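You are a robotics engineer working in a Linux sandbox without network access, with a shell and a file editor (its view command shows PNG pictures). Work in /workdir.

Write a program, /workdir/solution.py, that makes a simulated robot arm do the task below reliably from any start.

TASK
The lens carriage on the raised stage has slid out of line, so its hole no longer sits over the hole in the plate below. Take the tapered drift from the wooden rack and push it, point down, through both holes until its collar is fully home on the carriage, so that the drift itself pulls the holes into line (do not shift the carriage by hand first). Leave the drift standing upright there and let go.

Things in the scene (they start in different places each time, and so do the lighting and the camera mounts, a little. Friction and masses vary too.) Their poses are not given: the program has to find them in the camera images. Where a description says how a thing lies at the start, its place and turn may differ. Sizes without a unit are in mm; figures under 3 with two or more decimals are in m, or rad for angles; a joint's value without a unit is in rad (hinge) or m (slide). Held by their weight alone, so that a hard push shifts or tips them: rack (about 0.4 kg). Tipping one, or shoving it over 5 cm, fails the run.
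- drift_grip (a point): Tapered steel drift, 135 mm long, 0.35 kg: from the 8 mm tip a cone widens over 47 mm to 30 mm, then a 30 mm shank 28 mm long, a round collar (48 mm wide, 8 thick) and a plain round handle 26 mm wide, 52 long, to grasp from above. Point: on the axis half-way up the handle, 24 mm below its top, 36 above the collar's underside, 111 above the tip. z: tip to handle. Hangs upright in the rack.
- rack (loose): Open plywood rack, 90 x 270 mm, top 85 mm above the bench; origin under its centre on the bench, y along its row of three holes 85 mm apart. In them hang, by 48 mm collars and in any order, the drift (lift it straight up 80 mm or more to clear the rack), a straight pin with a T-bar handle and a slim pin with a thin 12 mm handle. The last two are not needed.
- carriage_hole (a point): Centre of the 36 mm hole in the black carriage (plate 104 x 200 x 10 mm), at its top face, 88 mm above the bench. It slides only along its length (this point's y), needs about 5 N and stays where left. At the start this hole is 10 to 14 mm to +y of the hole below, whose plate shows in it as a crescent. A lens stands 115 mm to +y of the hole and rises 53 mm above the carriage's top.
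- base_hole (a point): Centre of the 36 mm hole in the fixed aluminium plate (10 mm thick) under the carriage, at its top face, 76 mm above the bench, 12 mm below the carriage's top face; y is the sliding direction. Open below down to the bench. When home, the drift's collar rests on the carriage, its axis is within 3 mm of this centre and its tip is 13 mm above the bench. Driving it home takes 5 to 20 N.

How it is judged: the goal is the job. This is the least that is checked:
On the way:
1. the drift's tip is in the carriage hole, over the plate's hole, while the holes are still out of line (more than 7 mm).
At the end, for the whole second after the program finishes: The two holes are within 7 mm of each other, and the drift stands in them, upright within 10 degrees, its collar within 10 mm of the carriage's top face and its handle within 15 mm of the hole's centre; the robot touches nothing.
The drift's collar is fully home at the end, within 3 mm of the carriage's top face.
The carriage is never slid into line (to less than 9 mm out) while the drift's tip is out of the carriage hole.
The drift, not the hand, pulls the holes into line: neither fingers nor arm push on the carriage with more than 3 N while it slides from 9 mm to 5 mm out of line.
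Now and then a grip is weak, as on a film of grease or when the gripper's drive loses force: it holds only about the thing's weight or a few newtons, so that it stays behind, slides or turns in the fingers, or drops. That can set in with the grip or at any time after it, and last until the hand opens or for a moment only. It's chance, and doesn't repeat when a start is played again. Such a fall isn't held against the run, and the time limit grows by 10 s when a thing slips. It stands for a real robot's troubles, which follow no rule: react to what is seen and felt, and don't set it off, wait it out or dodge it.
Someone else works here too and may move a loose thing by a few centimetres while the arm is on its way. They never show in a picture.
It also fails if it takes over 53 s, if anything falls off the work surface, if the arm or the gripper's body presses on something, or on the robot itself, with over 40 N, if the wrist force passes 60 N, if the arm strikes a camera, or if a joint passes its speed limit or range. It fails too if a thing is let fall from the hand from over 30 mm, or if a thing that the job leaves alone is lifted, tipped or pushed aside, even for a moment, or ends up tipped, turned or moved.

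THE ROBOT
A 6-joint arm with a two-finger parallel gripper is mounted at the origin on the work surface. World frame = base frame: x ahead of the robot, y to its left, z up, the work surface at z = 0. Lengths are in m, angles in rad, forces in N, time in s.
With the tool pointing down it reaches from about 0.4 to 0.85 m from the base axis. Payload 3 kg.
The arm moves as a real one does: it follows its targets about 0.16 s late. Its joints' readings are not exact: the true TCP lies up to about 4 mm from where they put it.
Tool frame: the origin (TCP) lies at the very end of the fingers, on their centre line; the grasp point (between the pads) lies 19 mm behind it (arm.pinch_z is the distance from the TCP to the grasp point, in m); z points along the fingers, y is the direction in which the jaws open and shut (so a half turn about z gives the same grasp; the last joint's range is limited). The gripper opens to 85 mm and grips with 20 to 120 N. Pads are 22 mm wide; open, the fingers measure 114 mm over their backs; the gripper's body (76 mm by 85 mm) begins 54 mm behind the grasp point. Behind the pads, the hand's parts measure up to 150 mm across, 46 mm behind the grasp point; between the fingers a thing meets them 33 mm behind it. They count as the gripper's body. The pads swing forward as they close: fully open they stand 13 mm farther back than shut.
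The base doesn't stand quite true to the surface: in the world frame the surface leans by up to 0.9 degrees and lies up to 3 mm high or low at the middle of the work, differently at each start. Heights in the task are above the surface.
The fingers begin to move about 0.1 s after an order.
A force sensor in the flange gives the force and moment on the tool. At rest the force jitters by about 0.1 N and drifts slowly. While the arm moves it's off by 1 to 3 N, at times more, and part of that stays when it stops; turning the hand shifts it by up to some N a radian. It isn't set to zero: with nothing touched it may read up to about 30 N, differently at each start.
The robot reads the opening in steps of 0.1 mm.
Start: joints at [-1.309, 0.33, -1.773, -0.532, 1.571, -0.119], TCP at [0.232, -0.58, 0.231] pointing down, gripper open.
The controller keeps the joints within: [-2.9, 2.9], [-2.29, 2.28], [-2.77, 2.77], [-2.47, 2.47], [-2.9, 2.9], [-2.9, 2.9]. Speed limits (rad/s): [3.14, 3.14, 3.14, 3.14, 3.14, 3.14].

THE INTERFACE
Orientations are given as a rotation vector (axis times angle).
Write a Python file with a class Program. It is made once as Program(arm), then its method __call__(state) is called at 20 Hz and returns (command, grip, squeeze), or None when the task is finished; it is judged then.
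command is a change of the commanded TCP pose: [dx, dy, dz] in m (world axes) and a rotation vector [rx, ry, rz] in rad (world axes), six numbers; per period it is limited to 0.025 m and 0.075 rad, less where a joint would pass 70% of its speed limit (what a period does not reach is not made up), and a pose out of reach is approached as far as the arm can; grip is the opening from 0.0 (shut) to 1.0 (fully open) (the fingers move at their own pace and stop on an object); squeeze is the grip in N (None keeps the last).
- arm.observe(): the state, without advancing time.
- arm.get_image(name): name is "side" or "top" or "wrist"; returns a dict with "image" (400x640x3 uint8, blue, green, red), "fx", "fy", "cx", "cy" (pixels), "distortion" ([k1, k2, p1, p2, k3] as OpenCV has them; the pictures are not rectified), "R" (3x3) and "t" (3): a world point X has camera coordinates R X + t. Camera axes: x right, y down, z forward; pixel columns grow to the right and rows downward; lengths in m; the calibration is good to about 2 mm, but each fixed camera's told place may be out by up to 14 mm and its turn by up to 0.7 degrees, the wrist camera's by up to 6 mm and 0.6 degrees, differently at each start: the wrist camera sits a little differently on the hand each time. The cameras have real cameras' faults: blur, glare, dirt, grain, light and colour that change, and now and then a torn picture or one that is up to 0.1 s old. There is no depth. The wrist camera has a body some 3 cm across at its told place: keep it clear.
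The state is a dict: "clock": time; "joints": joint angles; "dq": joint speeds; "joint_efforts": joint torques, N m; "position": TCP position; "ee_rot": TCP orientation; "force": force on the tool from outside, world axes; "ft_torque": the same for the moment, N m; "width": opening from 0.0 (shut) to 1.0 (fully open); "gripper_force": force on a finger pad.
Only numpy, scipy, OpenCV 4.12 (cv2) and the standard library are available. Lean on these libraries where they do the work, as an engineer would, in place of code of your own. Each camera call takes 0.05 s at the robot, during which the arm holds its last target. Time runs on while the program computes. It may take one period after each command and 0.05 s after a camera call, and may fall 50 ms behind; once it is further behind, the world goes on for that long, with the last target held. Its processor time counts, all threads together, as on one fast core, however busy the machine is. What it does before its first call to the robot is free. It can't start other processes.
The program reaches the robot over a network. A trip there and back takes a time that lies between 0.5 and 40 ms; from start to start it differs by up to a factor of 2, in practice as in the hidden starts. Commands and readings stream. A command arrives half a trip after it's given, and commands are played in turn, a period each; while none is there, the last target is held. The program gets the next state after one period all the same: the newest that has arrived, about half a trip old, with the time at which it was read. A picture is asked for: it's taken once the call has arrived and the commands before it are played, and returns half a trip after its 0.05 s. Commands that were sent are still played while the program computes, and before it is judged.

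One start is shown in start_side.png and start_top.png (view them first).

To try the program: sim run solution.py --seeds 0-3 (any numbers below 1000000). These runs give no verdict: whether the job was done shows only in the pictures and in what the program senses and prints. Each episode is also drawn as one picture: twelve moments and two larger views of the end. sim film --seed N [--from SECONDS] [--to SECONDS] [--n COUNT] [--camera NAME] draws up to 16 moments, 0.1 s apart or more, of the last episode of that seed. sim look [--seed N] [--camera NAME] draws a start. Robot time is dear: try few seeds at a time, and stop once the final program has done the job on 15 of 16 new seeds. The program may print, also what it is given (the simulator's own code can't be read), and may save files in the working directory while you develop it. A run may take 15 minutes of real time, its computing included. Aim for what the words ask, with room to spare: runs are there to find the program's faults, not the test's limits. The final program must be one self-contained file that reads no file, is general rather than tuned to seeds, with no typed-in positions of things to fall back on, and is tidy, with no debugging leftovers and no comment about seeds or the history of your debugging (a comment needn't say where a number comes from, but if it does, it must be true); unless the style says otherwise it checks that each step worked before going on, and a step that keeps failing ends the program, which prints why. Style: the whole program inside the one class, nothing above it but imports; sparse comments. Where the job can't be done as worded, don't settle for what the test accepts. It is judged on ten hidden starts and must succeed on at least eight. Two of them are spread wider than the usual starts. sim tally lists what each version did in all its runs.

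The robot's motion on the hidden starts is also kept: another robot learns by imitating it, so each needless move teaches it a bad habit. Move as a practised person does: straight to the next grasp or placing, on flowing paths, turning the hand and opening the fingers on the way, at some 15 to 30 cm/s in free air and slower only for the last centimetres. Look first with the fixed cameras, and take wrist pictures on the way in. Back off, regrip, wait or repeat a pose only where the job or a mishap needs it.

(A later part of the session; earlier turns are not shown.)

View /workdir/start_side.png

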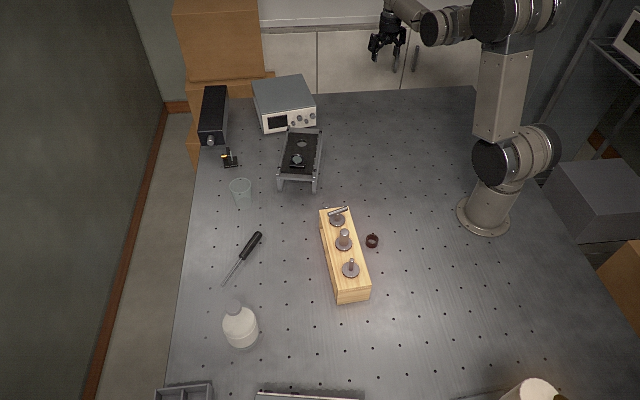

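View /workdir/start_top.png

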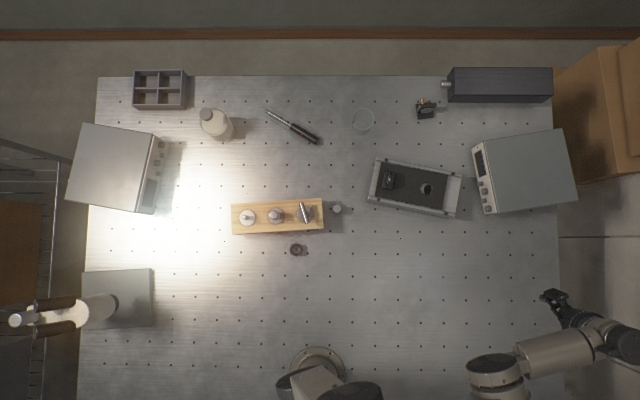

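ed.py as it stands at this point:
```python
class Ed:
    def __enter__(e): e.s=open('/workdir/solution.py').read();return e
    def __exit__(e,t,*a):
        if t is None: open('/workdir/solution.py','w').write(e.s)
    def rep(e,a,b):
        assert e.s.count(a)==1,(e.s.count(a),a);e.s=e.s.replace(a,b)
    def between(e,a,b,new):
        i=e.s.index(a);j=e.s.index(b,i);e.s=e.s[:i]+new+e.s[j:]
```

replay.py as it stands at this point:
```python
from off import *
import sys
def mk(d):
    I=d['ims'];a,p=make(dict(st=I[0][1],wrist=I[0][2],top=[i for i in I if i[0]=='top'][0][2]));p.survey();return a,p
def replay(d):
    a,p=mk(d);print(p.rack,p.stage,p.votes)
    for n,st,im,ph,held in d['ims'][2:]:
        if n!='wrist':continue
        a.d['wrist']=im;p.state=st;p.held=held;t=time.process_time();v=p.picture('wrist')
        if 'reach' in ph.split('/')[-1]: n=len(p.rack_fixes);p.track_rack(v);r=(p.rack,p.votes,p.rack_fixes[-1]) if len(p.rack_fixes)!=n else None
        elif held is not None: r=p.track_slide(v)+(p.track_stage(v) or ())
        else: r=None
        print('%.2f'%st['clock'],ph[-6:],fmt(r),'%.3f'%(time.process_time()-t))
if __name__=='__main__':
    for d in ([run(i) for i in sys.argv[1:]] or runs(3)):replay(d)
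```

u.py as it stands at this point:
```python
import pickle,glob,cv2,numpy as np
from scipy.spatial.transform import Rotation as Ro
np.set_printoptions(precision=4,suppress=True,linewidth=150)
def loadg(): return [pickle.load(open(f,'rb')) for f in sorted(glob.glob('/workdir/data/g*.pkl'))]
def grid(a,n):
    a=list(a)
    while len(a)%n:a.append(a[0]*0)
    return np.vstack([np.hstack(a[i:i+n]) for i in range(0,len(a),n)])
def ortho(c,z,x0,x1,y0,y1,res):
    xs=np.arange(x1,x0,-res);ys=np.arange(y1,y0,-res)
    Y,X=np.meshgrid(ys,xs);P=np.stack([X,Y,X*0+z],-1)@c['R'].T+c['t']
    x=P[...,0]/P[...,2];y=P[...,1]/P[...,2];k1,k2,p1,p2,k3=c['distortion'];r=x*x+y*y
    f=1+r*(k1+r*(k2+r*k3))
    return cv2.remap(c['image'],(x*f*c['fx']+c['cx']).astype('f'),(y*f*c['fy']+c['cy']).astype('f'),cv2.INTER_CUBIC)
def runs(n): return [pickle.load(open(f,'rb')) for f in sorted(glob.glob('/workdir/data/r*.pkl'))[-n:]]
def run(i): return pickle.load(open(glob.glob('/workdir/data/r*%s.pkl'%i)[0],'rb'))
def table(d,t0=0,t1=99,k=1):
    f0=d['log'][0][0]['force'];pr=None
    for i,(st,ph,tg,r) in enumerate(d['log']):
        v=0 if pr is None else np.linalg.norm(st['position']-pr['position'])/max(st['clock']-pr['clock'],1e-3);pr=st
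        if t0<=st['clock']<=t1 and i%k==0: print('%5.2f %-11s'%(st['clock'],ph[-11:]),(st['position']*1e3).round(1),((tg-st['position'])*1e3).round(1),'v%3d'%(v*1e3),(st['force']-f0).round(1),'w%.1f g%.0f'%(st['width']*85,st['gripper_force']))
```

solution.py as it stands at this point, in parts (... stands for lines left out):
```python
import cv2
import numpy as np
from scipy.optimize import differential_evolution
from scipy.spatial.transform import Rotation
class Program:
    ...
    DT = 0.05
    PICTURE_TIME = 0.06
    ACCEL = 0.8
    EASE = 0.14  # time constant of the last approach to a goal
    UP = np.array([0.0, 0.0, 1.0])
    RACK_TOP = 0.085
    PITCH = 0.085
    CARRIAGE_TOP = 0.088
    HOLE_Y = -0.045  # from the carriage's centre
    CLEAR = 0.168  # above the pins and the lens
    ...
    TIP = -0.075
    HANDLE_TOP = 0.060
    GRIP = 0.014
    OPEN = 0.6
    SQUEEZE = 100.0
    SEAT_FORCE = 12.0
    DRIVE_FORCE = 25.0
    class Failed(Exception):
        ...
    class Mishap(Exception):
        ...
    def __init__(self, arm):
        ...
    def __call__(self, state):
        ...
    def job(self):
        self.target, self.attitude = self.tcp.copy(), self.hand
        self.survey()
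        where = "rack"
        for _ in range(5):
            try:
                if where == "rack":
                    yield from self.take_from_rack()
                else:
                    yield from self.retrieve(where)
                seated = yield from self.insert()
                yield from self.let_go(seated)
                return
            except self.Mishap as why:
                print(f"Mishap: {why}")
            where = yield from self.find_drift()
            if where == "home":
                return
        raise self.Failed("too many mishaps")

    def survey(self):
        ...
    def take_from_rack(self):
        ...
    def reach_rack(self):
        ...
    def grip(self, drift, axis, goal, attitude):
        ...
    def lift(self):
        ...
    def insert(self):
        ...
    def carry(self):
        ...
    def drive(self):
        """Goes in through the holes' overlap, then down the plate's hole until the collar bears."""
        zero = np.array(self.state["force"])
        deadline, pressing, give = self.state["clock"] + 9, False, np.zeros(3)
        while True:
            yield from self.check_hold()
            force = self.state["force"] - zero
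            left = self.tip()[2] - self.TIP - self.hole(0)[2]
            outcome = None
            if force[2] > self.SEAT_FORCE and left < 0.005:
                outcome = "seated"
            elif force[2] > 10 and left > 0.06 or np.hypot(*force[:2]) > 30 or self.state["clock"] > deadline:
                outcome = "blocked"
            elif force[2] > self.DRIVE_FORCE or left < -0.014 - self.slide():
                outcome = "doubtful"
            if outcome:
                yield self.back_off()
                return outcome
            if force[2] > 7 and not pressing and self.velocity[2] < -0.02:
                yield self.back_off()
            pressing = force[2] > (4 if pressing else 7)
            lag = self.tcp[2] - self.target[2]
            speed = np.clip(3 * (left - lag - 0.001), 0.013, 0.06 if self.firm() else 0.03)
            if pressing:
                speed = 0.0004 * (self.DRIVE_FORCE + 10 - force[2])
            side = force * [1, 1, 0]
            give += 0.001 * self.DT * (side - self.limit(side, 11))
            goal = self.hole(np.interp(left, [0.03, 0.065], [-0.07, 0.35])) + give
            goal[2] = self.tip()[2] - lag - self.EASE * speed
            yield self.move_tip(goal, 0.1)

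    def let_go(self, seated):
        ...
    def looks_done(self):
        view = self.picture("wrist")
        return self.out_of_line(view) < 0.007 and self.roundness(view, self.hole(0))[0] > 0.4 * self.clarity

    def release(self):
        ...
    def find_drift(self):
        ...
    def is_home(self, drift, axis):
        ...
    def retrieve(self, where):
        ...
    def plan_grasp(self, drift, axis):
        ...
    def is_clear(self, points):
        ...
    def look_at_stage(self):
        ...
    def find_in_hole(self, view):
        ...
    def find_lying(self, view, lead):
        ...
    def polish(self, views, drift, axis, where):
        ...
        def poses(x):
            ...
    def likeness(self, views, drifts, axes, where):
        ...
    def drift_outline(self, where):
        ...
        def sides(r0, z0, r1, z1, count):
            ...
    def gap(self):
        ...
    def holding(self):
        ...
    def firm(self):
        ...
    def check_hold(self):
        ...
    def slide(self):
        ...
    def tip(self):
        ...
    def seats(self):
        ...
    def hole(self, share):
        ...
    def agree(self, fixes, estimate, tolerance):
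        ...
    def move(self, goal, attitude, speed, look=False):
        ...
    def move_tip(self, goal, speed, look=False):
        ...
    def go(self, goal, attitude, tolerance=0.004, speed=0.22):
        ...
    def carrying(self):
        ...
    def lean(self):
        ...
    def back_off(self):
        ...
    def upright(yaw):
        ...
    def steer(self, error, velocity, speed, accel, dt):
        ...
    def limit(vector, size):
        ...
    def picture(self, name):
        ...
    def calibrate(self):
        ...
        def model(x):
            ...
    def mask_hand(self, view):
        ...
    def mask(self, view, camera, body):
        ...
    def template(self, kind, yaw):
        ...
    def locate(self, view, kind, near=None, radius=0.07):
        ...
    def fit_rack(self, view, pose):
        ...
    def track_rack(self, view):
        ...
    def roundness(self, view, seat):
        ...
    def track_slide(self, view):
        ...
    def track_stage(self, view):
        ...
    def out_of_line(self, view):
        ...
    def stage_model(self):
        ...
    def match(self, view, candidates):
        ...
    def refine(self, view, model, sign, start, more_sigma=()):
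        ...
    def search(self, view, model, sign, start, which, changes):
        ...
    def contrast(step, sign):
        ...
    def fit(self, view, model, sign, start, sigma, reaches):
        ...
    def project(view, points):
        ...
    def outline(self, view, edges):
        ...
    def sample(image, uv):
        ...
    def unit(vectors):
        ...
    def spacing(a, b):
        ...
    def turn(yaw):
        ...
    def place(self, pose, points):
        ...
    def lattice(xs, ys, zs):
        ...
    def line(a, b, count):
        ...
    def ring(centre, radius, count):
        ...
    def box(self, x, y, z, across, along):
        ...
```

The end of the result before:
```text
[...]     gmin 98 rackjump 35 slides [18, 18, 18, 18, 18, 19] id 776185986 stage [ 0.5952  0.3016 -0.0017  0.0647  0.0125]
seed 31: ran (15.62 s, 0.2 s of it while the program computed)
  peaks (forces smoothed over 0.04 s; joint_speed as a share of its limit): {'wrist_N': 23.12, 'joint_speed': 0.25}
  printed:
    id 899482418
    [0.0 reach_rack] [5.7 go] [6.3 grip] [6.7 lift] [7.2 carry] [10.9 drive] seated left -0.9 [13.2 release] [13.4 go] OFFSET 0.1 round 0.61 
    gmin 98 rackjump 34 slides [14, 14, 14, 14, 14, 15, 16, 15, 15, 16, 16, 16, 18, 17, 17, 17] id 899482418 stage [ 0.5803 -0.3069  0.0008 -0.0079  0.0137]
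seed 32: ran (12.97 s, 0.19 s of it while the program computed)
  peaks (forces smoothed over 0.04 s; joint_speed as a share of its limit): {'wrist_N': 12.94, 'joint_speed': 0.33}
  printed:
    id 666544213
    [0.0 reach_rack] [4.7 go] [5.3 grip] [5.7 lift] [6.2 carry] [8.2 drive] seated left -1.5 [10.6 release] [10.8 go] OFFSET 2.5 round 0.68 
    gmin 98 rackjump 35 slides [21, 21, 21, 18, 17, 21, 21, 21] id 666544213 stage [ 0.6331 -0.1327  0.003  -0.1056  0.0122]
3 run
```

```bash
cd /workdir; python3 - <<'E'
from ed import *
with Ed() as e:
    e.rep('''                yield from self.let_go(seated)
                return
            except self.Mishap as why:
                print(f"Mishap: {why}")
            where = yield from self.find_drift()
            if where == "home":
                return
''','''                yield from self.let_go(seated)
                where = "home"
            except self.Mishap as why:
                print(f"Mishap: {why}")
                where = yield from self.find_drift()
            if where == "home":
                print(f"The drift is home; the holes are {1000 * abs(self.stage[4]):.1f} mm apart")
                return
''')
    e.rep('''        return self.out_of_line(view) < 0.007 and self.roundness''','''        self.stage[4] = self.out_of_line(view)
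        return self.stage[4] < 0.007 and self.roundness''')
E
sim run solution.py --seeds 100-107 | grep -v drawn
```

```text
seed 100: ran (11.48 s, 0.18 s of it while the program computed)
  peaks (forces smoothed over 0.04 s; joint_speed as a share of its limit): {'wrist_N': 16.5, 'joint_speed': 0.34}
  printed:
    The drift is home; the holes are 5.4 mm apart
seed 101: ran (13.5 s, 0.14 s of it while the program computed)
  peaks (forces smoothed over 0.04 s; joint_speed as a share of its limit): {'wrist_N': 27.47, 'joint_speed': 0.33}
  printed:
    The drift is home; the holes are 0.4 mm apart
seed 102: ran (11.18 s, 0.19 s of it while the program computed)
  peaks (forces smoothed over 0.04 s; joint_speed as a share of its limit): {'wrist_N': 20.28, 'joint_speed': 0.36}
  printed:
    The drift is home; the holes are 5.0 mm apart
seed 103: ran (14.39 s, 0.22 s of it while the program computed)
  peaks (forces smoothed over 0.04 s; joint_speed as a share of its limit): {'wrist_N': 17.25, 'joint_speed': 0.33}
  printed:
    The drift is home; the holes are 0.9 mm apart
seed 104: ran (11.85 s, 0.2 s of it while the program computed)
  peaks (forces smoothed over 0.04 s; joint_speed as a share of its limit): {'wrist_N': 20.74, 'joint_speed': 0.25}
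  printed:
    The drift is home; the holes are 4.6 mm apart
seed 105: ran (11.31 s, 0.22 s of it while the program computed)
  peaks (forces smoothed over 0.04 s; joint_speed as a share of its limit): {'wrist_N': 16.75, 'joint_speed': 0.35}
  printed:
    The drift is home; the holes are 5.4 mm apart
seed 106: ran (13.53 s, 0.2 s of it while the program computed)
  peaks (forces smoothed over 0.04 s; joint_speed as a share of its limit): {'wrist_N': 25.4, 'joint_speed': 0.29}
  printed:
    The drift is home; the holes are 1.5 mm apart
seed 107: ran (12.46 s, 0.16 s of it while the program computed)
  peaks (forces smoothed over 0.04 s; joint_speed as a share of its limit): {'wrist_N': 20.15, 'joint_speed': 0.26}
  printed:
    Mishap: poor grip at the rack
    The drift is home; the holes are 2.8 mm apart
8 run
```

```bash
cd /workdir; cat > t6.py <<'E'
from replay import *
for fn in sorted(glob.glob('data/r*.pkl')):
    d=pickle.load(open(fn,'rb'))
    if 'let_go' not in d['ims'][-1][3] or any('find' in i[3] for i in d['ims']) or fn[-13:-4] in('227405333',):continue
    a,p=mk(d)
    for n,st,im,ph,held in d['ims'][2:]:
        a.d['wrist']=im;p.state=st;p.held=held
        if 'carry' in ph:p.track_stage(p.picture('wrist'))
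    v=p.picture('wrist');off=p.out_of_line(v);c=p.roundness(v,p.hole(0))[1];Rz=p.turn(-p.stage[3])
    m,sg=p.stage_model();x=p.fit(v,m,sg,np.r_[p.stage[:4],off],[.003,.003,.003,.02,.005],(4,3,2))[0]
    L=[l for l in d['log'] if l[1].endswith('drive')];f0=L[0][0]['force'];zend=L[-1][0]['position'][2]
    k=[l for l in L if l[0]['position'][2]>zend+.004][-1];R=lambda q:(Rz@q*1e3).round(1)[:2]
    print(fn[-13:-4],'y%+.2f off %.1f'%(p.stage[1],off*1e3),'drift',R(c-p.hole(0)),'stageshift',R(x[:3]-p.stage[:3]),'tcp pre',R(k[0]['position']-p.hole(0)),'tg',R(k[2]-p.hole(0)),'end',R(L[-1][0]['position']-p.hole(0)),'F',(Rz@(k[0]['force']-f0)).round(1),(Rz@(L[-1][0]['force']-f0)).round(1))
E
OMP_NUM_THREADS=1 python3 t6.py | sort -k2
```

```text
276329185 y+0.14 off 2.3 drift [ 2.5 -0.4] stageshift [ 0.6 -0.1] tcp pre [0.7 1.1] tg [ 0.5 -1.1] end [2.  0.7] F [-1.5  4.6  1.5] [-9.2  4.2 24.4]
952427610 y+0.17 off 4.1 drift [0.1 1.6] stageshift [ 0.3 -0. ] tcp pre [0.4 0.6] tg [-0.   0.2] end [2.2 0.9] F [2.5 4.9 1.7] [-4.7 -1.7 28.6]
007315793 y+0.22 off 4.7 drift [1.  2.3] stageshift [0.4 0.7] tcp pre [-1.   2.7] tg [0.2 0.5] end [1.1 2.5] F [2.8 4.5 1.4] [-5.1 -0.4 28.7]
526778446 y+0.26 off 4.9 drift [0.3 3. ] stageshift [0.8 0.5] tcp pre [-0.   2.7] tg [ 0.9 -1. ] end [1.2 3. ] F [ 6.9 -0.7  3. ] [-1.8 -7.6 27.6]
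541032893 y+0.27 off 4.8 drift [-1.2  2.8] stageshift [0.7 0. ] tcp pre [-0.9  2.9] tg [ 0.6 -1.2] end [-0.3  3. ] F [7.9 0.5 3.4] [-3.  -5.9 24.1]
175289550 y+0.27 off 4.8 drift [0.6 2.2] stageshift [ 0.5 -0. ] tcp pre [-0.6  1.7] tg [ 0.5 -1.1] end [0.6 2.2] F [3.5 2.7 1.8] [-3.8 -3.3 28.1]
776185986 y+0.30 off 4.2 drift [0.  0.5] stageshift [ 0.1 -0.9] tcp pre [-0.4  0.1] tg [ 0.1 -0.7] end [0.4 0.2] F [-1.7  5.6  1. ] [-7.9  5.9 15.6]
666544213 y-0.13 off 2.5 drift [ 1.  -0.4] stageshift [-0.1 -0.2] tcp pre [ 0.  -0.3] tg [ 0. -1.] end [ 0.5 -0.4] F [-1.1  5.3  2.1] [-5.6  4.8 12.2]
941759601 y-0.18 off 2.2 drift [ 0.4 -1.5] stageshift [ 0.  -0.1] tcp pre [0.3 0.4] tg [ 0.4 -1. ] end [ 1.4 -0.8] F [-0.1  5.2  1.5] [-7.1  5.7 26.4]
183940590 y-0.20 off 2.2 drift [ 0.7 -1.2] stageshift [-0.5 -0.1] tcp pre [0.4 1. ] tg [-0.3  0.2] end [ 1.4 -1.2] F [1.2 4.3 1.9] [-4.6  4.1 27.3]
585284708 y-0.22 off -0.2 drift [ 0.8 -1.2] stageshift [-1.2  0.6] tcp pre [ 0.8 -0.4] tg [ 0.5 -1.1] end [ 1.9 -1.6] F [-0.7  4.7  0.8] [-15.8  14.5  33.5]
945228613 y-0.28 off 0.8 drift [ 3.3 -2.1] stageshift [-0.3  0. ] tcp pre [ 0.7 -0.7] tg [ 0.8 -1.2] end [ 1.7 -1.8] F [-1.8  4.8  1. ] [-10.1   4.6  26.3]
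312786598 y-0.29 off 0.0 drift [ 2.4 -2.7] stageshift [-0.   0.3] tcp pre [ 0.5 -0.6] tg [ 0.6 -1.1] end [ 1.7 -1.5] F [-2.5  4.4  1.6] [-8.9  4.9 25. ]
899482418 y-0.31 off 0.1 drift [ 0.5 -0.5] stageshift [-0.1  0.5] tcp pre [-0.3 -0.7] tg [-0.3 -1.2] end [-0. -1.] F [-3.5  5.2  2.4] [-10.3   5.9  12.3]
```

```bash
cd /workdir; python3 - <<'E'
from ed import *
with Ed() as e:
    e.between("            side = force * [1, 1, 0]","            goal[2] = self.tip()",'''            goal = self.hole(np.interp(left, [0.035, 0.065], [-0.07, 0.35]))
            side = force * [1, 1, 0]
            if np.linalg.norm(side) > 10:
                trim += 0.001 * self.DT * (side - self.limit(side, 10))
            elif left < 0.03 and not pressing:  # the joints' friction leaves the arm short of its target
                trim = self.limit(trim + 2.0 * self.DT * (goal - self.tip()) * [1, 1, 0], 0.005)
            goal += trim
''')
    e.rep("deadline, pressing, give","deadline, pressing, trim")
E
sim run solution.py --seeds 200-207 | grep -v drawn
```

```text
seed 200: ran (12.28 s, 0.12 s of it while the program computed)
  peaks (forces smoothed over 0.04 s; joint_speed as a share of its limit): {'wrist_N': 20.59, 'joint_speed': 0.3}
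  printed:
    The drift is home; the holes are 2.8 mm apart
seed 201: ran (11.61 s, 0.22 s of it while the program computed)
  peaks (forces smoothed over 0.04 s; joint_speed as a share of its limit): {'wrist_N': 18.35, 'joint_speed': 0.28}
  printed:
    The drift is home; the holes are 0.2 mm apart
seed 202: ran (11.19 s, 0.2 s of it while the program computed)
  peaks (forces smoothed over 0.04 s; joint_speed as a share of its limit): {'wrist_N': 21.5, 'joint_speed': 0.32}
  printed:
    The drift is home; the holes are 0.6 mm apart
seed 203: ran (11.45 s, 0.23 s of it while the program computed)
  peaks (forces smoothed over 0.04 s; joint_speed as a share of its limit): {'wrist_N': 16.69, 'joint_speed': 0.38}
  printed:
    The drift is home; the holes are 2.4 mm apart
seed 204: ran (11.53 s, 0.21 s of it while the program computed)
  peaks (forces smoothed over 0.04 s; joint_speed as a share of its limit): {'wrist_N': 17.54, 'joint_speed': 0.33}
  printed:
    The drift is home; the holes are 1.7 mm apart
seed 205: ran (11.34 s, 0.28 s of it while the program computed)
  peaks (forces smoothed over 0.04 s; joint_speed as a share of its limit): {'wrist_N': 22.55, 'joint_speed': 0.26}
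  printed:
    The drift is home; the holes are 0.2 mm apart
seed 206: ran (11.79 s, 0.16 s of it while the program computed)
  peaks (forces smoothed over 0.04 s; joint_speed as a share of its limit): {'wrist_N': 16.68, 'joint_speed': 0.25}
  printed:
    The drift is home; the holes are 0.2 mm apart
seed 207: ran (11.49 s, 0.33 s of it while the program computed)
  peaks (forces smoothed over 0.04 s; joint_speed as a share of its limit): {'wrist_N': 19.36, 'joint_speed': 0.3}
  printed:
    The drift is home; the holes are 1.9 mm apart
8 run
```

```bash
cd /workdir; sim run solution.py --seeds 208-215 | grep -v drawn; python3 -c "
from u import *
import os
o=[]
for s in range(200,216):
    f=max(glob.glob('pics/film_*_%d.png'%s),key=os.path.getmtime);im=cv2.imread(f);o.append(cv2.resize(im[675:],None,fx=.55,fy=.55,interpolation=cv2.INTER_AREA))
cv2.imwrite('m.png',grid(o,3));print(f)"; sim tally solution.py; sed -n '/def back_off/,$p' solution.py | head -190; python3 -m pyflakes solution.py
```

View /workdir/m.png

```text
seed 208: ran (12.23 s, 0.19 s of it while the program computed)
  peaks (forces smoothed over 0.04 s; joint_speed as a share of its limit): {'wrist_N': 17.34, 'joint_speed': 0.26}
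  printed:
    The drift is home; the holes are 0.0 mm apart
seed 209: ran (13.57 s, 0.19 s of it while the program computed)
  peaks (forces smoothed over 0.04 s; joint_speed as a share of its limit): {'wrist_N': 16.7, 'joint_speed': 0.32}
  printed:
    The drift is home; the holes are 0.9 mm apart
seed 210: ran (12.72 s, 0.12 s of it while the program computed)
  peaks (forces smoothed over 0.04 s; joint_speed as a share of its limit): {'wrist_N': 45.84, 'joint_speed': 0.26}
  printed:
    The drift is home; the holes are 0.0 mm apart
seed 211: ran (11.73 s, 0.28 s of it while the program computed)
  peaks (forces smoothed over 0.04 s; joint_speed as a share of its limit): {'wrist_N': 17.98, 'joint_speed': 0.4}
  printed:
    The drift is home; the holes are 2.3 mm apart
seed 212: ran (16.56 s, 0.2 s of it while the program computed)
  peaks (forces smoothed over 0.04 s; joint_speed as a share of its limit): {'wrist_N': 9.64, 'joint_speed': 0.43}
  printed:
    Stopped: the carriage's hole is not to be found
seed 213: ran (13.12 s, 0.23 s of it while the program computed)
  peaks (forces smoothed over 0.04 s; joint_speed as a share of its limit): {'wrist_N': 23.64, 'joint_speed': 0.4}
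  printed:
    The drift is home; the holes are 0.2 mm apart
seed 214: ran (11.11 s, 0.3 s of it while the program computed)
  peaks (forces smoothed over 0.04 s; joint_speed as a share of its limit): {'wrist_N': 21.7, 'joint_speed': 0.37}
  printed:
    The drift is home; the holes are 1.6 mm apart
seed 215: ran (11.02 s, 0.21 s of it while the program computed)
  peaks (forces smoothed over 0.04 s; joint_speed as a share of its limit): {'wrist_N': 15.54, 'joint_speed': 0.4}
  printed:
    The drift is home; the holes are 1.9 mm apart
8 run
pics/film_81_215.png
version 1, grab.py: 2 runs, on seeds 0-1; peak wrist force 0 N, highest fall 0 mm, largest shift of a thing to be left alone 0 mm
version 2, grab.py: 14 runs, on seeds 2-15; peak wrist force 0 N, highest fall 0 mm, largest shift of a thing to be left alone 0 mm
version 3, survey.py: 6 runs, on seeds 0-5; peak wrist force 2 N, highest fall 0 mm, largest shift of a thing to be left alone 0 mm
version 4, dev.py: 3 runs, on seeds 0-2; peak wrist force 25 N, highest fall 0 mm, largest shift of a thing to be left alone 2 mm
version 5, dev.py: 8 runs, on seeds 3-10; peak wrist force 55 N, highest fall 0 mm, largest shift of a thing to be left alone 3 mm
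version 6, dev.py: 9 runs, on seeds 11-19; peak wrist force 64 N, highest fall 215 mm, largest shift of a thing to be left alone 3 mm
version 7, dev.py: 4 runs, on seeds 12-15; peak wrist force 11 N, highest fall 172 mm, largest shift of a thing to be left alone 23 mm
version 8, dev.py: 8 runs, on seeds 17-24; peak wrist force 24 N, highest fall 241 mm, largest shift of a thing to be left alone 6 mm
version 9, dev.py: 3 runs, on seeds 30-32; peak wrist force 23 N, highest fall 0 mm, largest shift of a thing to be left alone 0 mm
version 10, solution.py: 8 runs, on seeds 100-107; peak wrist force 28 N, highest fall 0 mm, largest shift of a thing to be left alone 3 mm
version 11, solution.py as it stands: 16 runs, on seeds 200-215; peak wrist force 46 N, highest fall 0 mm, largest shift of a thing to be left alone 3 mm
    def back_off(self):
        """Stops where the arm is, taking back the way that it has not yet made."""
        shift = self.limit(self.UP * (self.tcp - self.target), 0.0245)
        self.target, self.velocity = self.target + shift, np.zeros(3)
        return np.r_[shift, 0, 0, 0], self.opening, self.SQUEEZE

    @staticmethod
    def upright(yaw):
        return Rotation.from_euler("xz", [np.pi, (yaw + np.pi / 2) % np.pi - np.pi / 2])

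    def steer(self, error, velocity, speed, accel, dt):
        gap = np.linalg.norm(error)
        wanted = self.limit(error / self.EASE, min(speed, np.sqrt(accel * gap)))
        return velocity + self.limit(wanted - velocity, accel * dt)

    @staticmethod
    def limit(vector, size):
        return vector * min(1.0, size / (np.linalg.norm(vector) + 1e-12))

    # ---- Seeing

    def picture(self, name):
        view = dict(self.arm.get_image(name))
        lab = cv2.cvtColor(cv2.medianBlur(view["image"], 3), cv2.COLOR_BGR2Lab)
        view["lab"] = cv2.GaussianBlur(lab.astype(np.float32), (0, 0), 0.8) * np.float32([1, 2, 2])
        view["free"] = np.zeros(lab.shape[:2], np.uint8)
        view["free"][3:-3, 3:-3] = 1
        if name == "wrist" and self.mount:
            roll, shift = self.mount_error
            view["R"], view["t"] = roll @ view["R"], roll @ view["t"] + shift
            self.mask_hand(view)
        return view

    def calibrate(self):
        """Finds how the wrist camera really sits, from the outlines of the open fingers."""
        fingers, z = [], -0.0145
        for s in (-1, 1):
            y = s * 0.0425
            fingers += [self.line([0.01, y + s * 0.006, z], [0.01, y + s * 0.0015, z], 6),
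                        self.line([0.008, y, z], [-0.008, y, z], 10),
                        self.line([-0.01, y, z - 0.004], [-0.01, y, z - 0.016], 8)]
        sign = np.repeat([-1, 1], 24)
        shifts = self.lattice(np.arange(-10, 11), np.arange(-10, 11), [-5, 0, 5]) / 1000

        def model(x):
            return (np.concatenate(fingers) @ told_r.T + told_t) @ self.turn(x[3]).T + x[:3]

        for _ in range(3):
            view = self.picture("wrist")
            told_r, told_t = view["R"] @ self.hand.as_matrix(), view["R"] @ self.tcp + view["t"]
            view.update(R=np.eye(3), t=np.zeros(3))
            start = self.search(view, model, sign, np.zeros(4), [0, 1, 2], shifts)
            error, share = self.fit(view, model, sign, start, [0.004, 0.004, 0.004, 0.006], (5, 3, 2))
            if share > 0.6:
                break
        else:
            print("The fingers do not show; using the wrist camera's told place")
            error = np.zeros(4)
        roll, shift = self.mount_error = self.turn(error[3]), error[:3]
        self.mount = {"R": roll @ told_r, "t": roll @ told_t + shift}

    def mask_hand(self, view):
        hand = {**view, **self.mount}
        y = self.state["width"] * 0.0425 - 0.002
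        z = 0.001 - 0.014 * self.state["width"] ** 2
        bodies = [self.lattice([-0.03, 0.018], [-0.08, 0.08], [-0.075])]
        for s in (-1, 1):
            bodies.append(np.r_[self.lattice([-0.013, 0.013], [s * y, s * (y + 0.013)], [z, -0.07]),
                                self.lattice([0.014], [s * (y + 0.04)], [z - 0.045, -0.09])])
        if self.held is not None:
            bodies.append(np.r_[self.ring(self.held, 0.027, 16)[:, 0], self.ring([0, 0, -0.05], 0.02, 8)[:, 0],
                                [self.held - self.TIP * self.along]])
        for body in bodies:
            self.mask(view, hand, body)

    def mask(self, view, camera, body):
        cv2.fillConvexPoly(view["free"], cv2.convexHull(self.project(camera, body).astype(np.int32)), 0)

    def template(self, kind, yaw):
        """Plan view at 4 mm a cell: a pattern, and the cells that count."""
        x, y = np.mgrid[-42:43, -42:43] * 0.004
        u, v = abs(x * np.cos(yaw) + y * np.sin(yaw)), abs(y * np.cos(yaw) - x * np.sin(yaw))
        if kind == "rack":
            counts = (u < 0.065) & (v < 0.155)
            pattern = (u < 0.045) & (v < 0.135) & (np.hypot(u, v) > 0.024) & (np.hypot(u, v - self.PITCH) > 0.024)
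        else:
            counts = (u < 0.064) & (v < 0.118) & (np.hypot(u, v - 0.055) > 0.025)
            pattern = (u > 0.052) | (v > 0.1)
        return np.float32(pattern & counts), np.float32(counts)

    def locate(self, view, kind, near=None, radius=0.07):
        """Coarse pose [x, y, rise, yaw] of the rack or the carriage, and how well it matches."""
        if near is None:
            centre, span, angles = np.array([0.58, 0.0]), np.array([0.24, 0.46]), range(-90, 90, 5)
        else:
            middle = 5 * round(np.degrees(near[3]) / 5)
            centre, span, angles = near[:2], np.full(2, radius), range(middle - 10, middle + 11, 5)
        xs, ys = (c + 0.004 * np.arange(-n, n + 1) for c, n in zip(centre, (span / 0.004).astype(int) + 42))
        uv = self.project(view, self.lattice(xs, ys, [self.CARRIAGE_TOP])).reshape(len(xs), len(ys), 2)
        plan = self.sample(cv2.GaussianBlur(view["image"], (0, 0), 0.7), uv).astype(np.float32)
        free = self.sample(view["free"], uv).astype(np.float32)
        if kind == "rack":
            value, floor = plan @ np.float32([-1, 0.3, 0.7]) / (plan.mean(2) + 20), 0.03
        else:
            value, floor = np.log(plan.max(2) + 10), 0.08
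        value = (value - value.mean()) * free
        best, pose = -1.0, None
        for degrees in angles:
            pattern, counts = self.templates[kind, (degrees + 90) % 180 - 90]
            n, t, v, vv, tv = (cv2.matchTemplate(a, b, cv2.TM_CCORR) for a, b in (
                (free, counts), (free, pattern), (value, counts), (value * value, counts), (value, pattern)))
            n = np.maximum(n, 1)
            t, v = t / n, v / n
            spread = np.maximum(t - t * t, 0.1) * (np.maximum(vv / n - v * v, 0) + floor ** 2)
            score = (tv / n - t * v) / np.sqrt(spread) * np.sqrt(n / counts.sum())
            _, peak, _, (j, i) = cv2.minMaxLoc(score)
            if peak > best:
                best, pose = peak, np.array([xs[i + 42], ys[j + 42], 0, np.radians(degrees)])
        return pose, best

    def fit_rack(self, view, pose):
        edges = np.concatenate([self.box(0.045, 0.135, self.RACK_TOP, 10, 20)] + [
            self.ring([0, y, self.RACK_TOP + 0.004], 0.024, 16) for y in (-self.PITCH, 0, self.PITCH)])
        return self.refine(view, lambda x: self.place(x, edges), np.zeros(len(edges)), pose)

    def track_rack(self, view):
        pose, score = self.locate(view, "rack", self.rack, 0.08)
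        pose, share = self.fit_rack(view, pose if score > 0.45 else self.rack)
        if share < 0.5 or abs(pose[2]) > 0.015:
            return
        self.rack = pose
        scores, places = zip(*(self.roundness(view, seat) for seat in self.seats()))
        slot = self.votes.argmax()
        if not self.clarity:
            self.votes = 0.8 * self.votes + scores
            if self.votes.argmax() != slot:
                slot = self.votes.argmax()
                self.rack_fixes.clear()
        elif scores[slot] < 0.65 * self.clarity:
            return
        self.rack_fixes.append([*places[slot], scores[slot]])
        self.seat = np.r_[np.median(self.rack_fixes[-3:], axis=0)[:2], np.median(self.rack_fixes[-5:], axis=0)[2]]

    def roundness(self, view, seat):
        """How well the top of the drift's handle shows over a seat, and the place that suits it."""
        places = seat + self.lattice(np.arange(-6, 7), np.arange(-6, 7), [0]) * 0.0005
        scores = self.match(view, self.ring([0, 0, self.HANDLE_TOP], 0.0123, 32) + places[:, None, None]).mean(1)
        return scores.max(), places[scores.argmax()]

    def track_slide(self, view):
        edges = np.r_[self.ring([0, 0, -0.002], 0.0237, 48)[np.r_[-10:10]],
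                      self.ring([0, 0, -0.008], 0.0128, 32)[np.r_[-6:6]],
                      self.ring([0, 0, -self.HANDLE_TOP], 0.0115, 28)]
        changes = self.lattice(np.arange(-4, 3), [0], np.arange(-2, 40)) / 1000
        hand = {**view, **self.mount, "free": np.ones_like(view["free"])}
        scores = self.match(hand, self.held + (edges + changes[:, None, None]) @ self.lean().as_matrix().T).mean(1)
        slid = scores.max() > max(0.4, scores[changes[:, 2] < 0.009].max() + 0.08)
        self.slides.append(changes[scores.argmax(), 2] if slid else 0.0)

    def track_stage(self, view):
        pose, score = self.locate(view, "stage", self.stage, 0.05)
        starts = [self.stage] if self.stage_fixes else []
        if score > 0.4:
            for yaw in (pose[3], pose[3] + np.pi):
                starts.append(np.r_[self.place([*pose[:3], yaw], [0, -self.stage[4], 0]), yaw, self.stage[4]])
        for start in starts:
            found, share = self.refine(view, *self.stage_model(), start, [0.002])
            if share > 0.6 and abs(found[4] - self.stage[4]) < 0.005:
                self.stage_fixes.append(found)
                self.stage = np.median(self.stage_fixes[-5:], axis=0)
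                return

    def out_of_line(self, view):
        model, sign = self.stage_model()
        changes = np.arange(-0.006, 0.017, 0.001)[:, None] - self.stage[4]
        start = self.search(view, model, sign, self.stage, [4], changes)
        return self.fit(view, model, sign, start, [0.002, 0.002, 0.002, 0.02, 0.005], (4, 3, 2))[0][4]

    def stage_model(self):
        top = self.CARRIAGE_TOP
        sliding = np.r_[self.box(0.0547, 0.1, top, 16, 16), self.ring([0, self.HOLE_Y, top], 0.018, 20)]
        screws = [self.ring(centre, 0.0054, 10) for centre in self.lattice([-0.06, 0.06], [-0.1, 0.1], [0.089])]
        ends = [self.line([-0.045, y, 0.076], [0.045, y, 0.076], 8) for y in (-0.13, 0.13)]
        fixed = np.concatenate(screws + ends)
        return lambda x: self.place(x, np.r_[sliding + [0, x[4], 0], fixed]), np.repeat([1, 0, 1, 0], [64, 20, 40, 16])

    def match(self, view, candidates):
        """For each edge of each candidate, how well the picture's edges run along it (at most 1)."""
        uv, normal = self.outline(view, candidates)
        across, along = (self.contrast(self.sample(view["lab"], uv + d) - self.sample(view["lab"], uv - d), 0) ** 2
```

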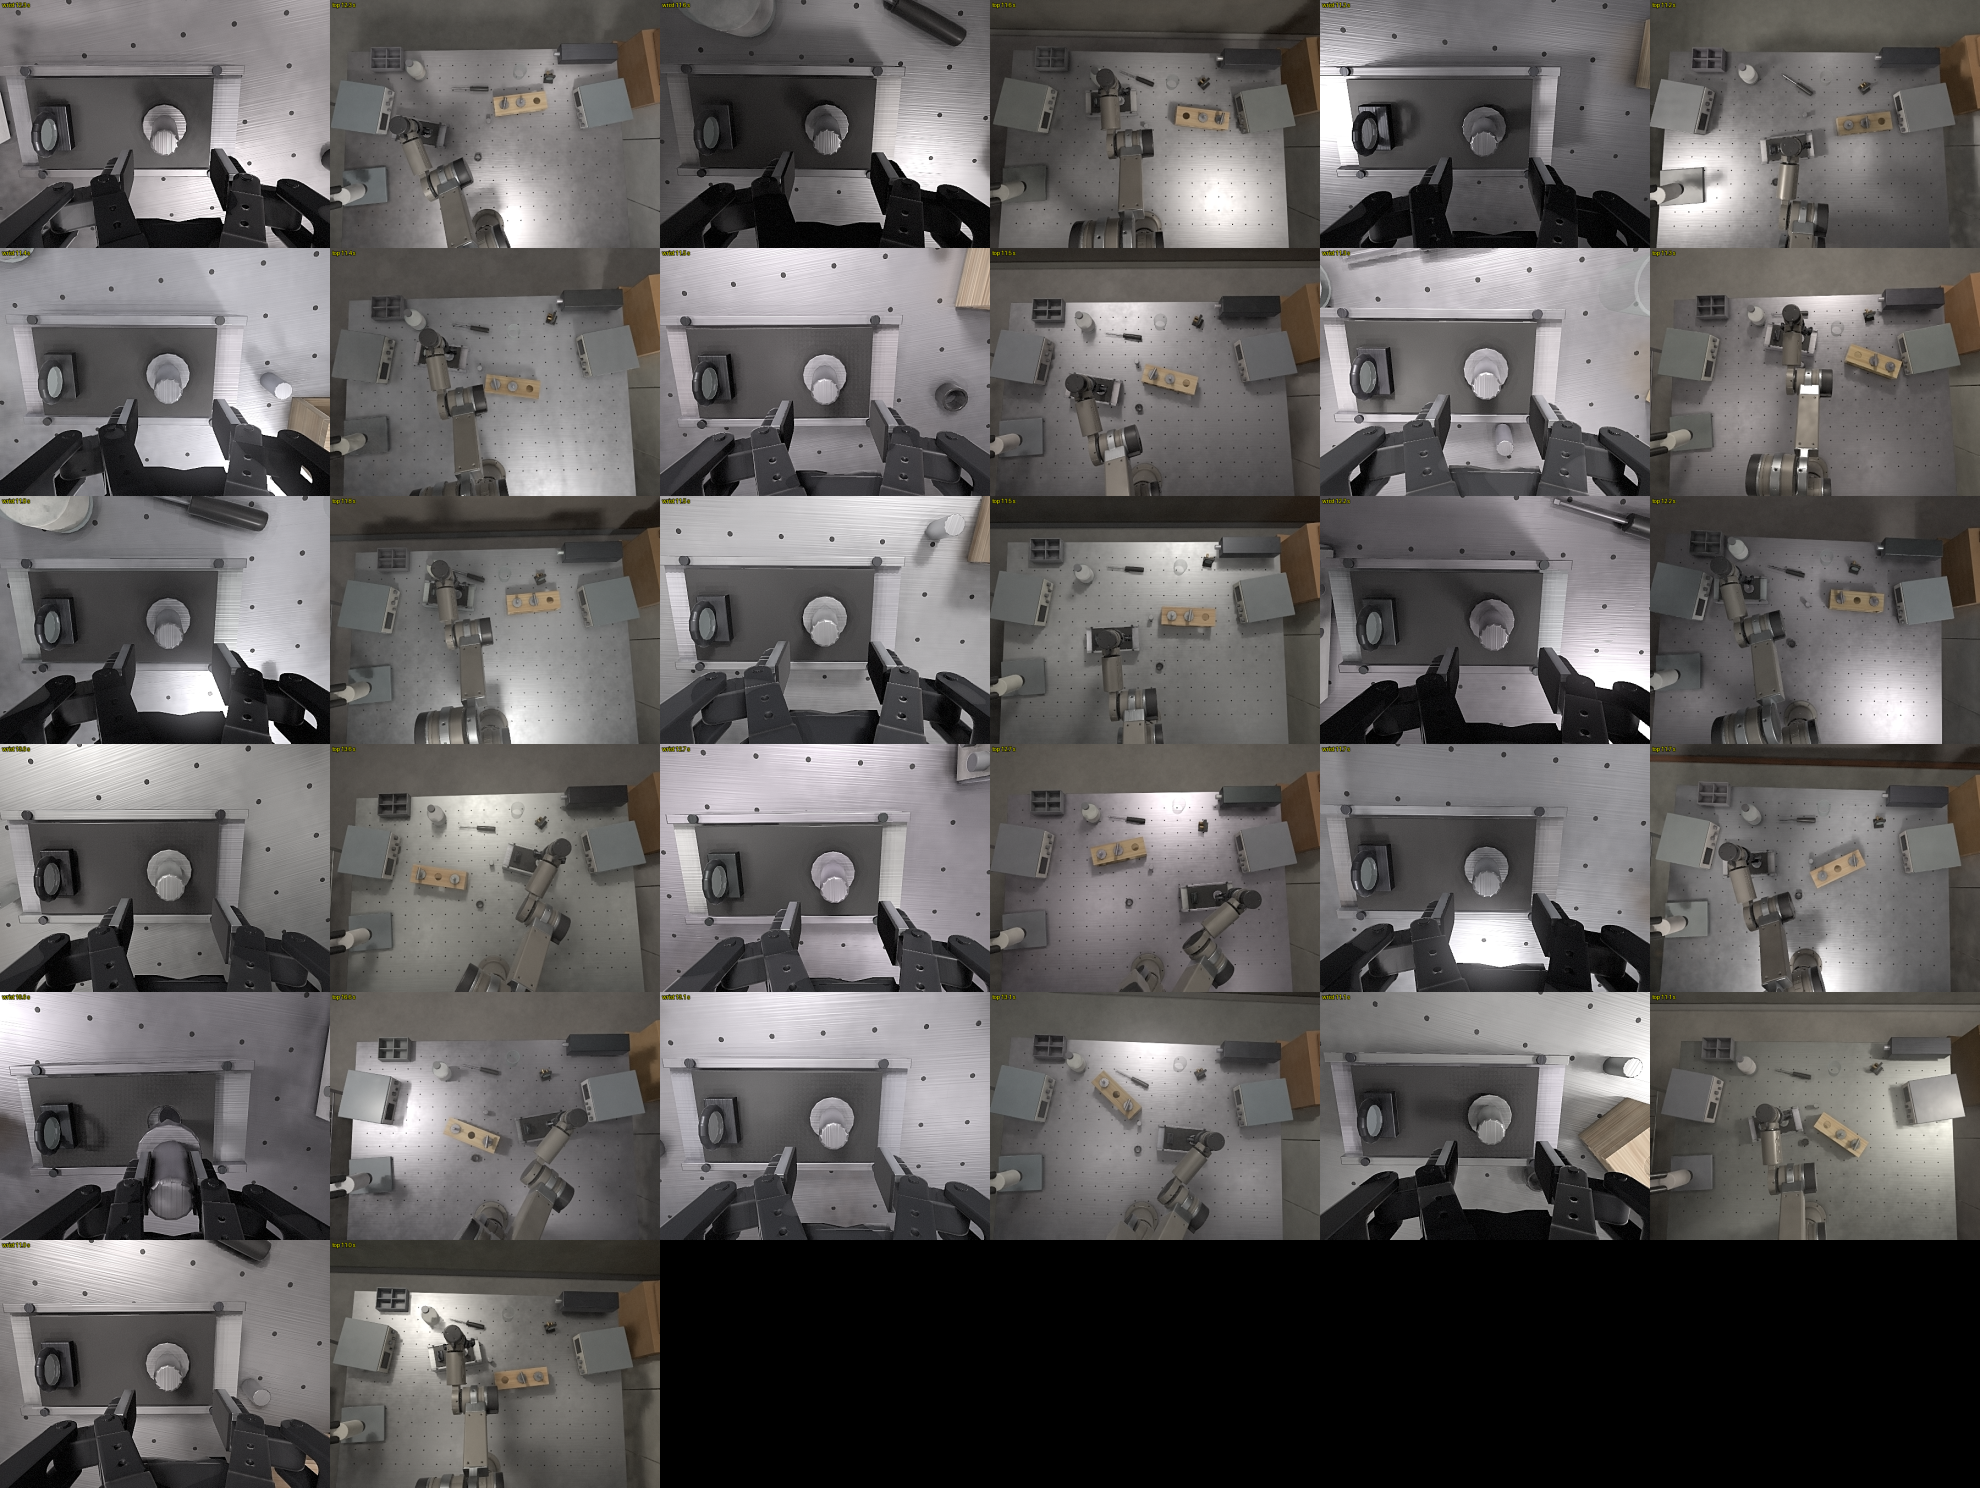

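```bash
cd /workdir; sim film --seed 212 --from 6.5 --to 15 --n 6 --camera wrist; cp $(ls -t pics/*.png | head -1) m.png; mkdir -p scratch; for f in *.py *.sh drop.txt data m2.png m3.png __pycache__; do [ $f != solution.py ] && mv $f scratch/; done; ls; sim tally solution.py | tail -1; grep -n "open(\|pickle\|seed" solution.py
```

View /workdir/m.png

```text
picture: /workdir/pics/part_0_212.png
m.png
pics
scratch
solution.py
start_side.png
start_top.png
version 11, solution.py as it stands: 16 runs, on seeds 200-215; peak wrist force 46 N, highest fall 0 mm, largest shift of a thing to be left alone 3 mm
425:                                      popsize=12 * len(views), maxiter=14 * len(views), x0=0 * reach, seed=0,
mv: cannot stat '__pycache__': No such file or directory
```

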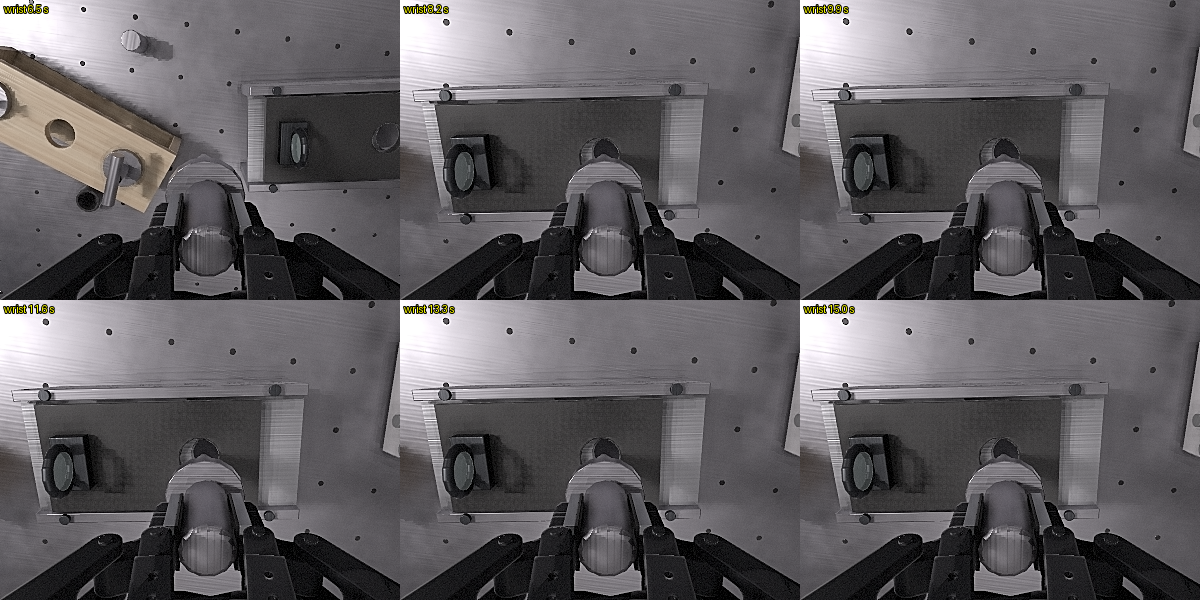

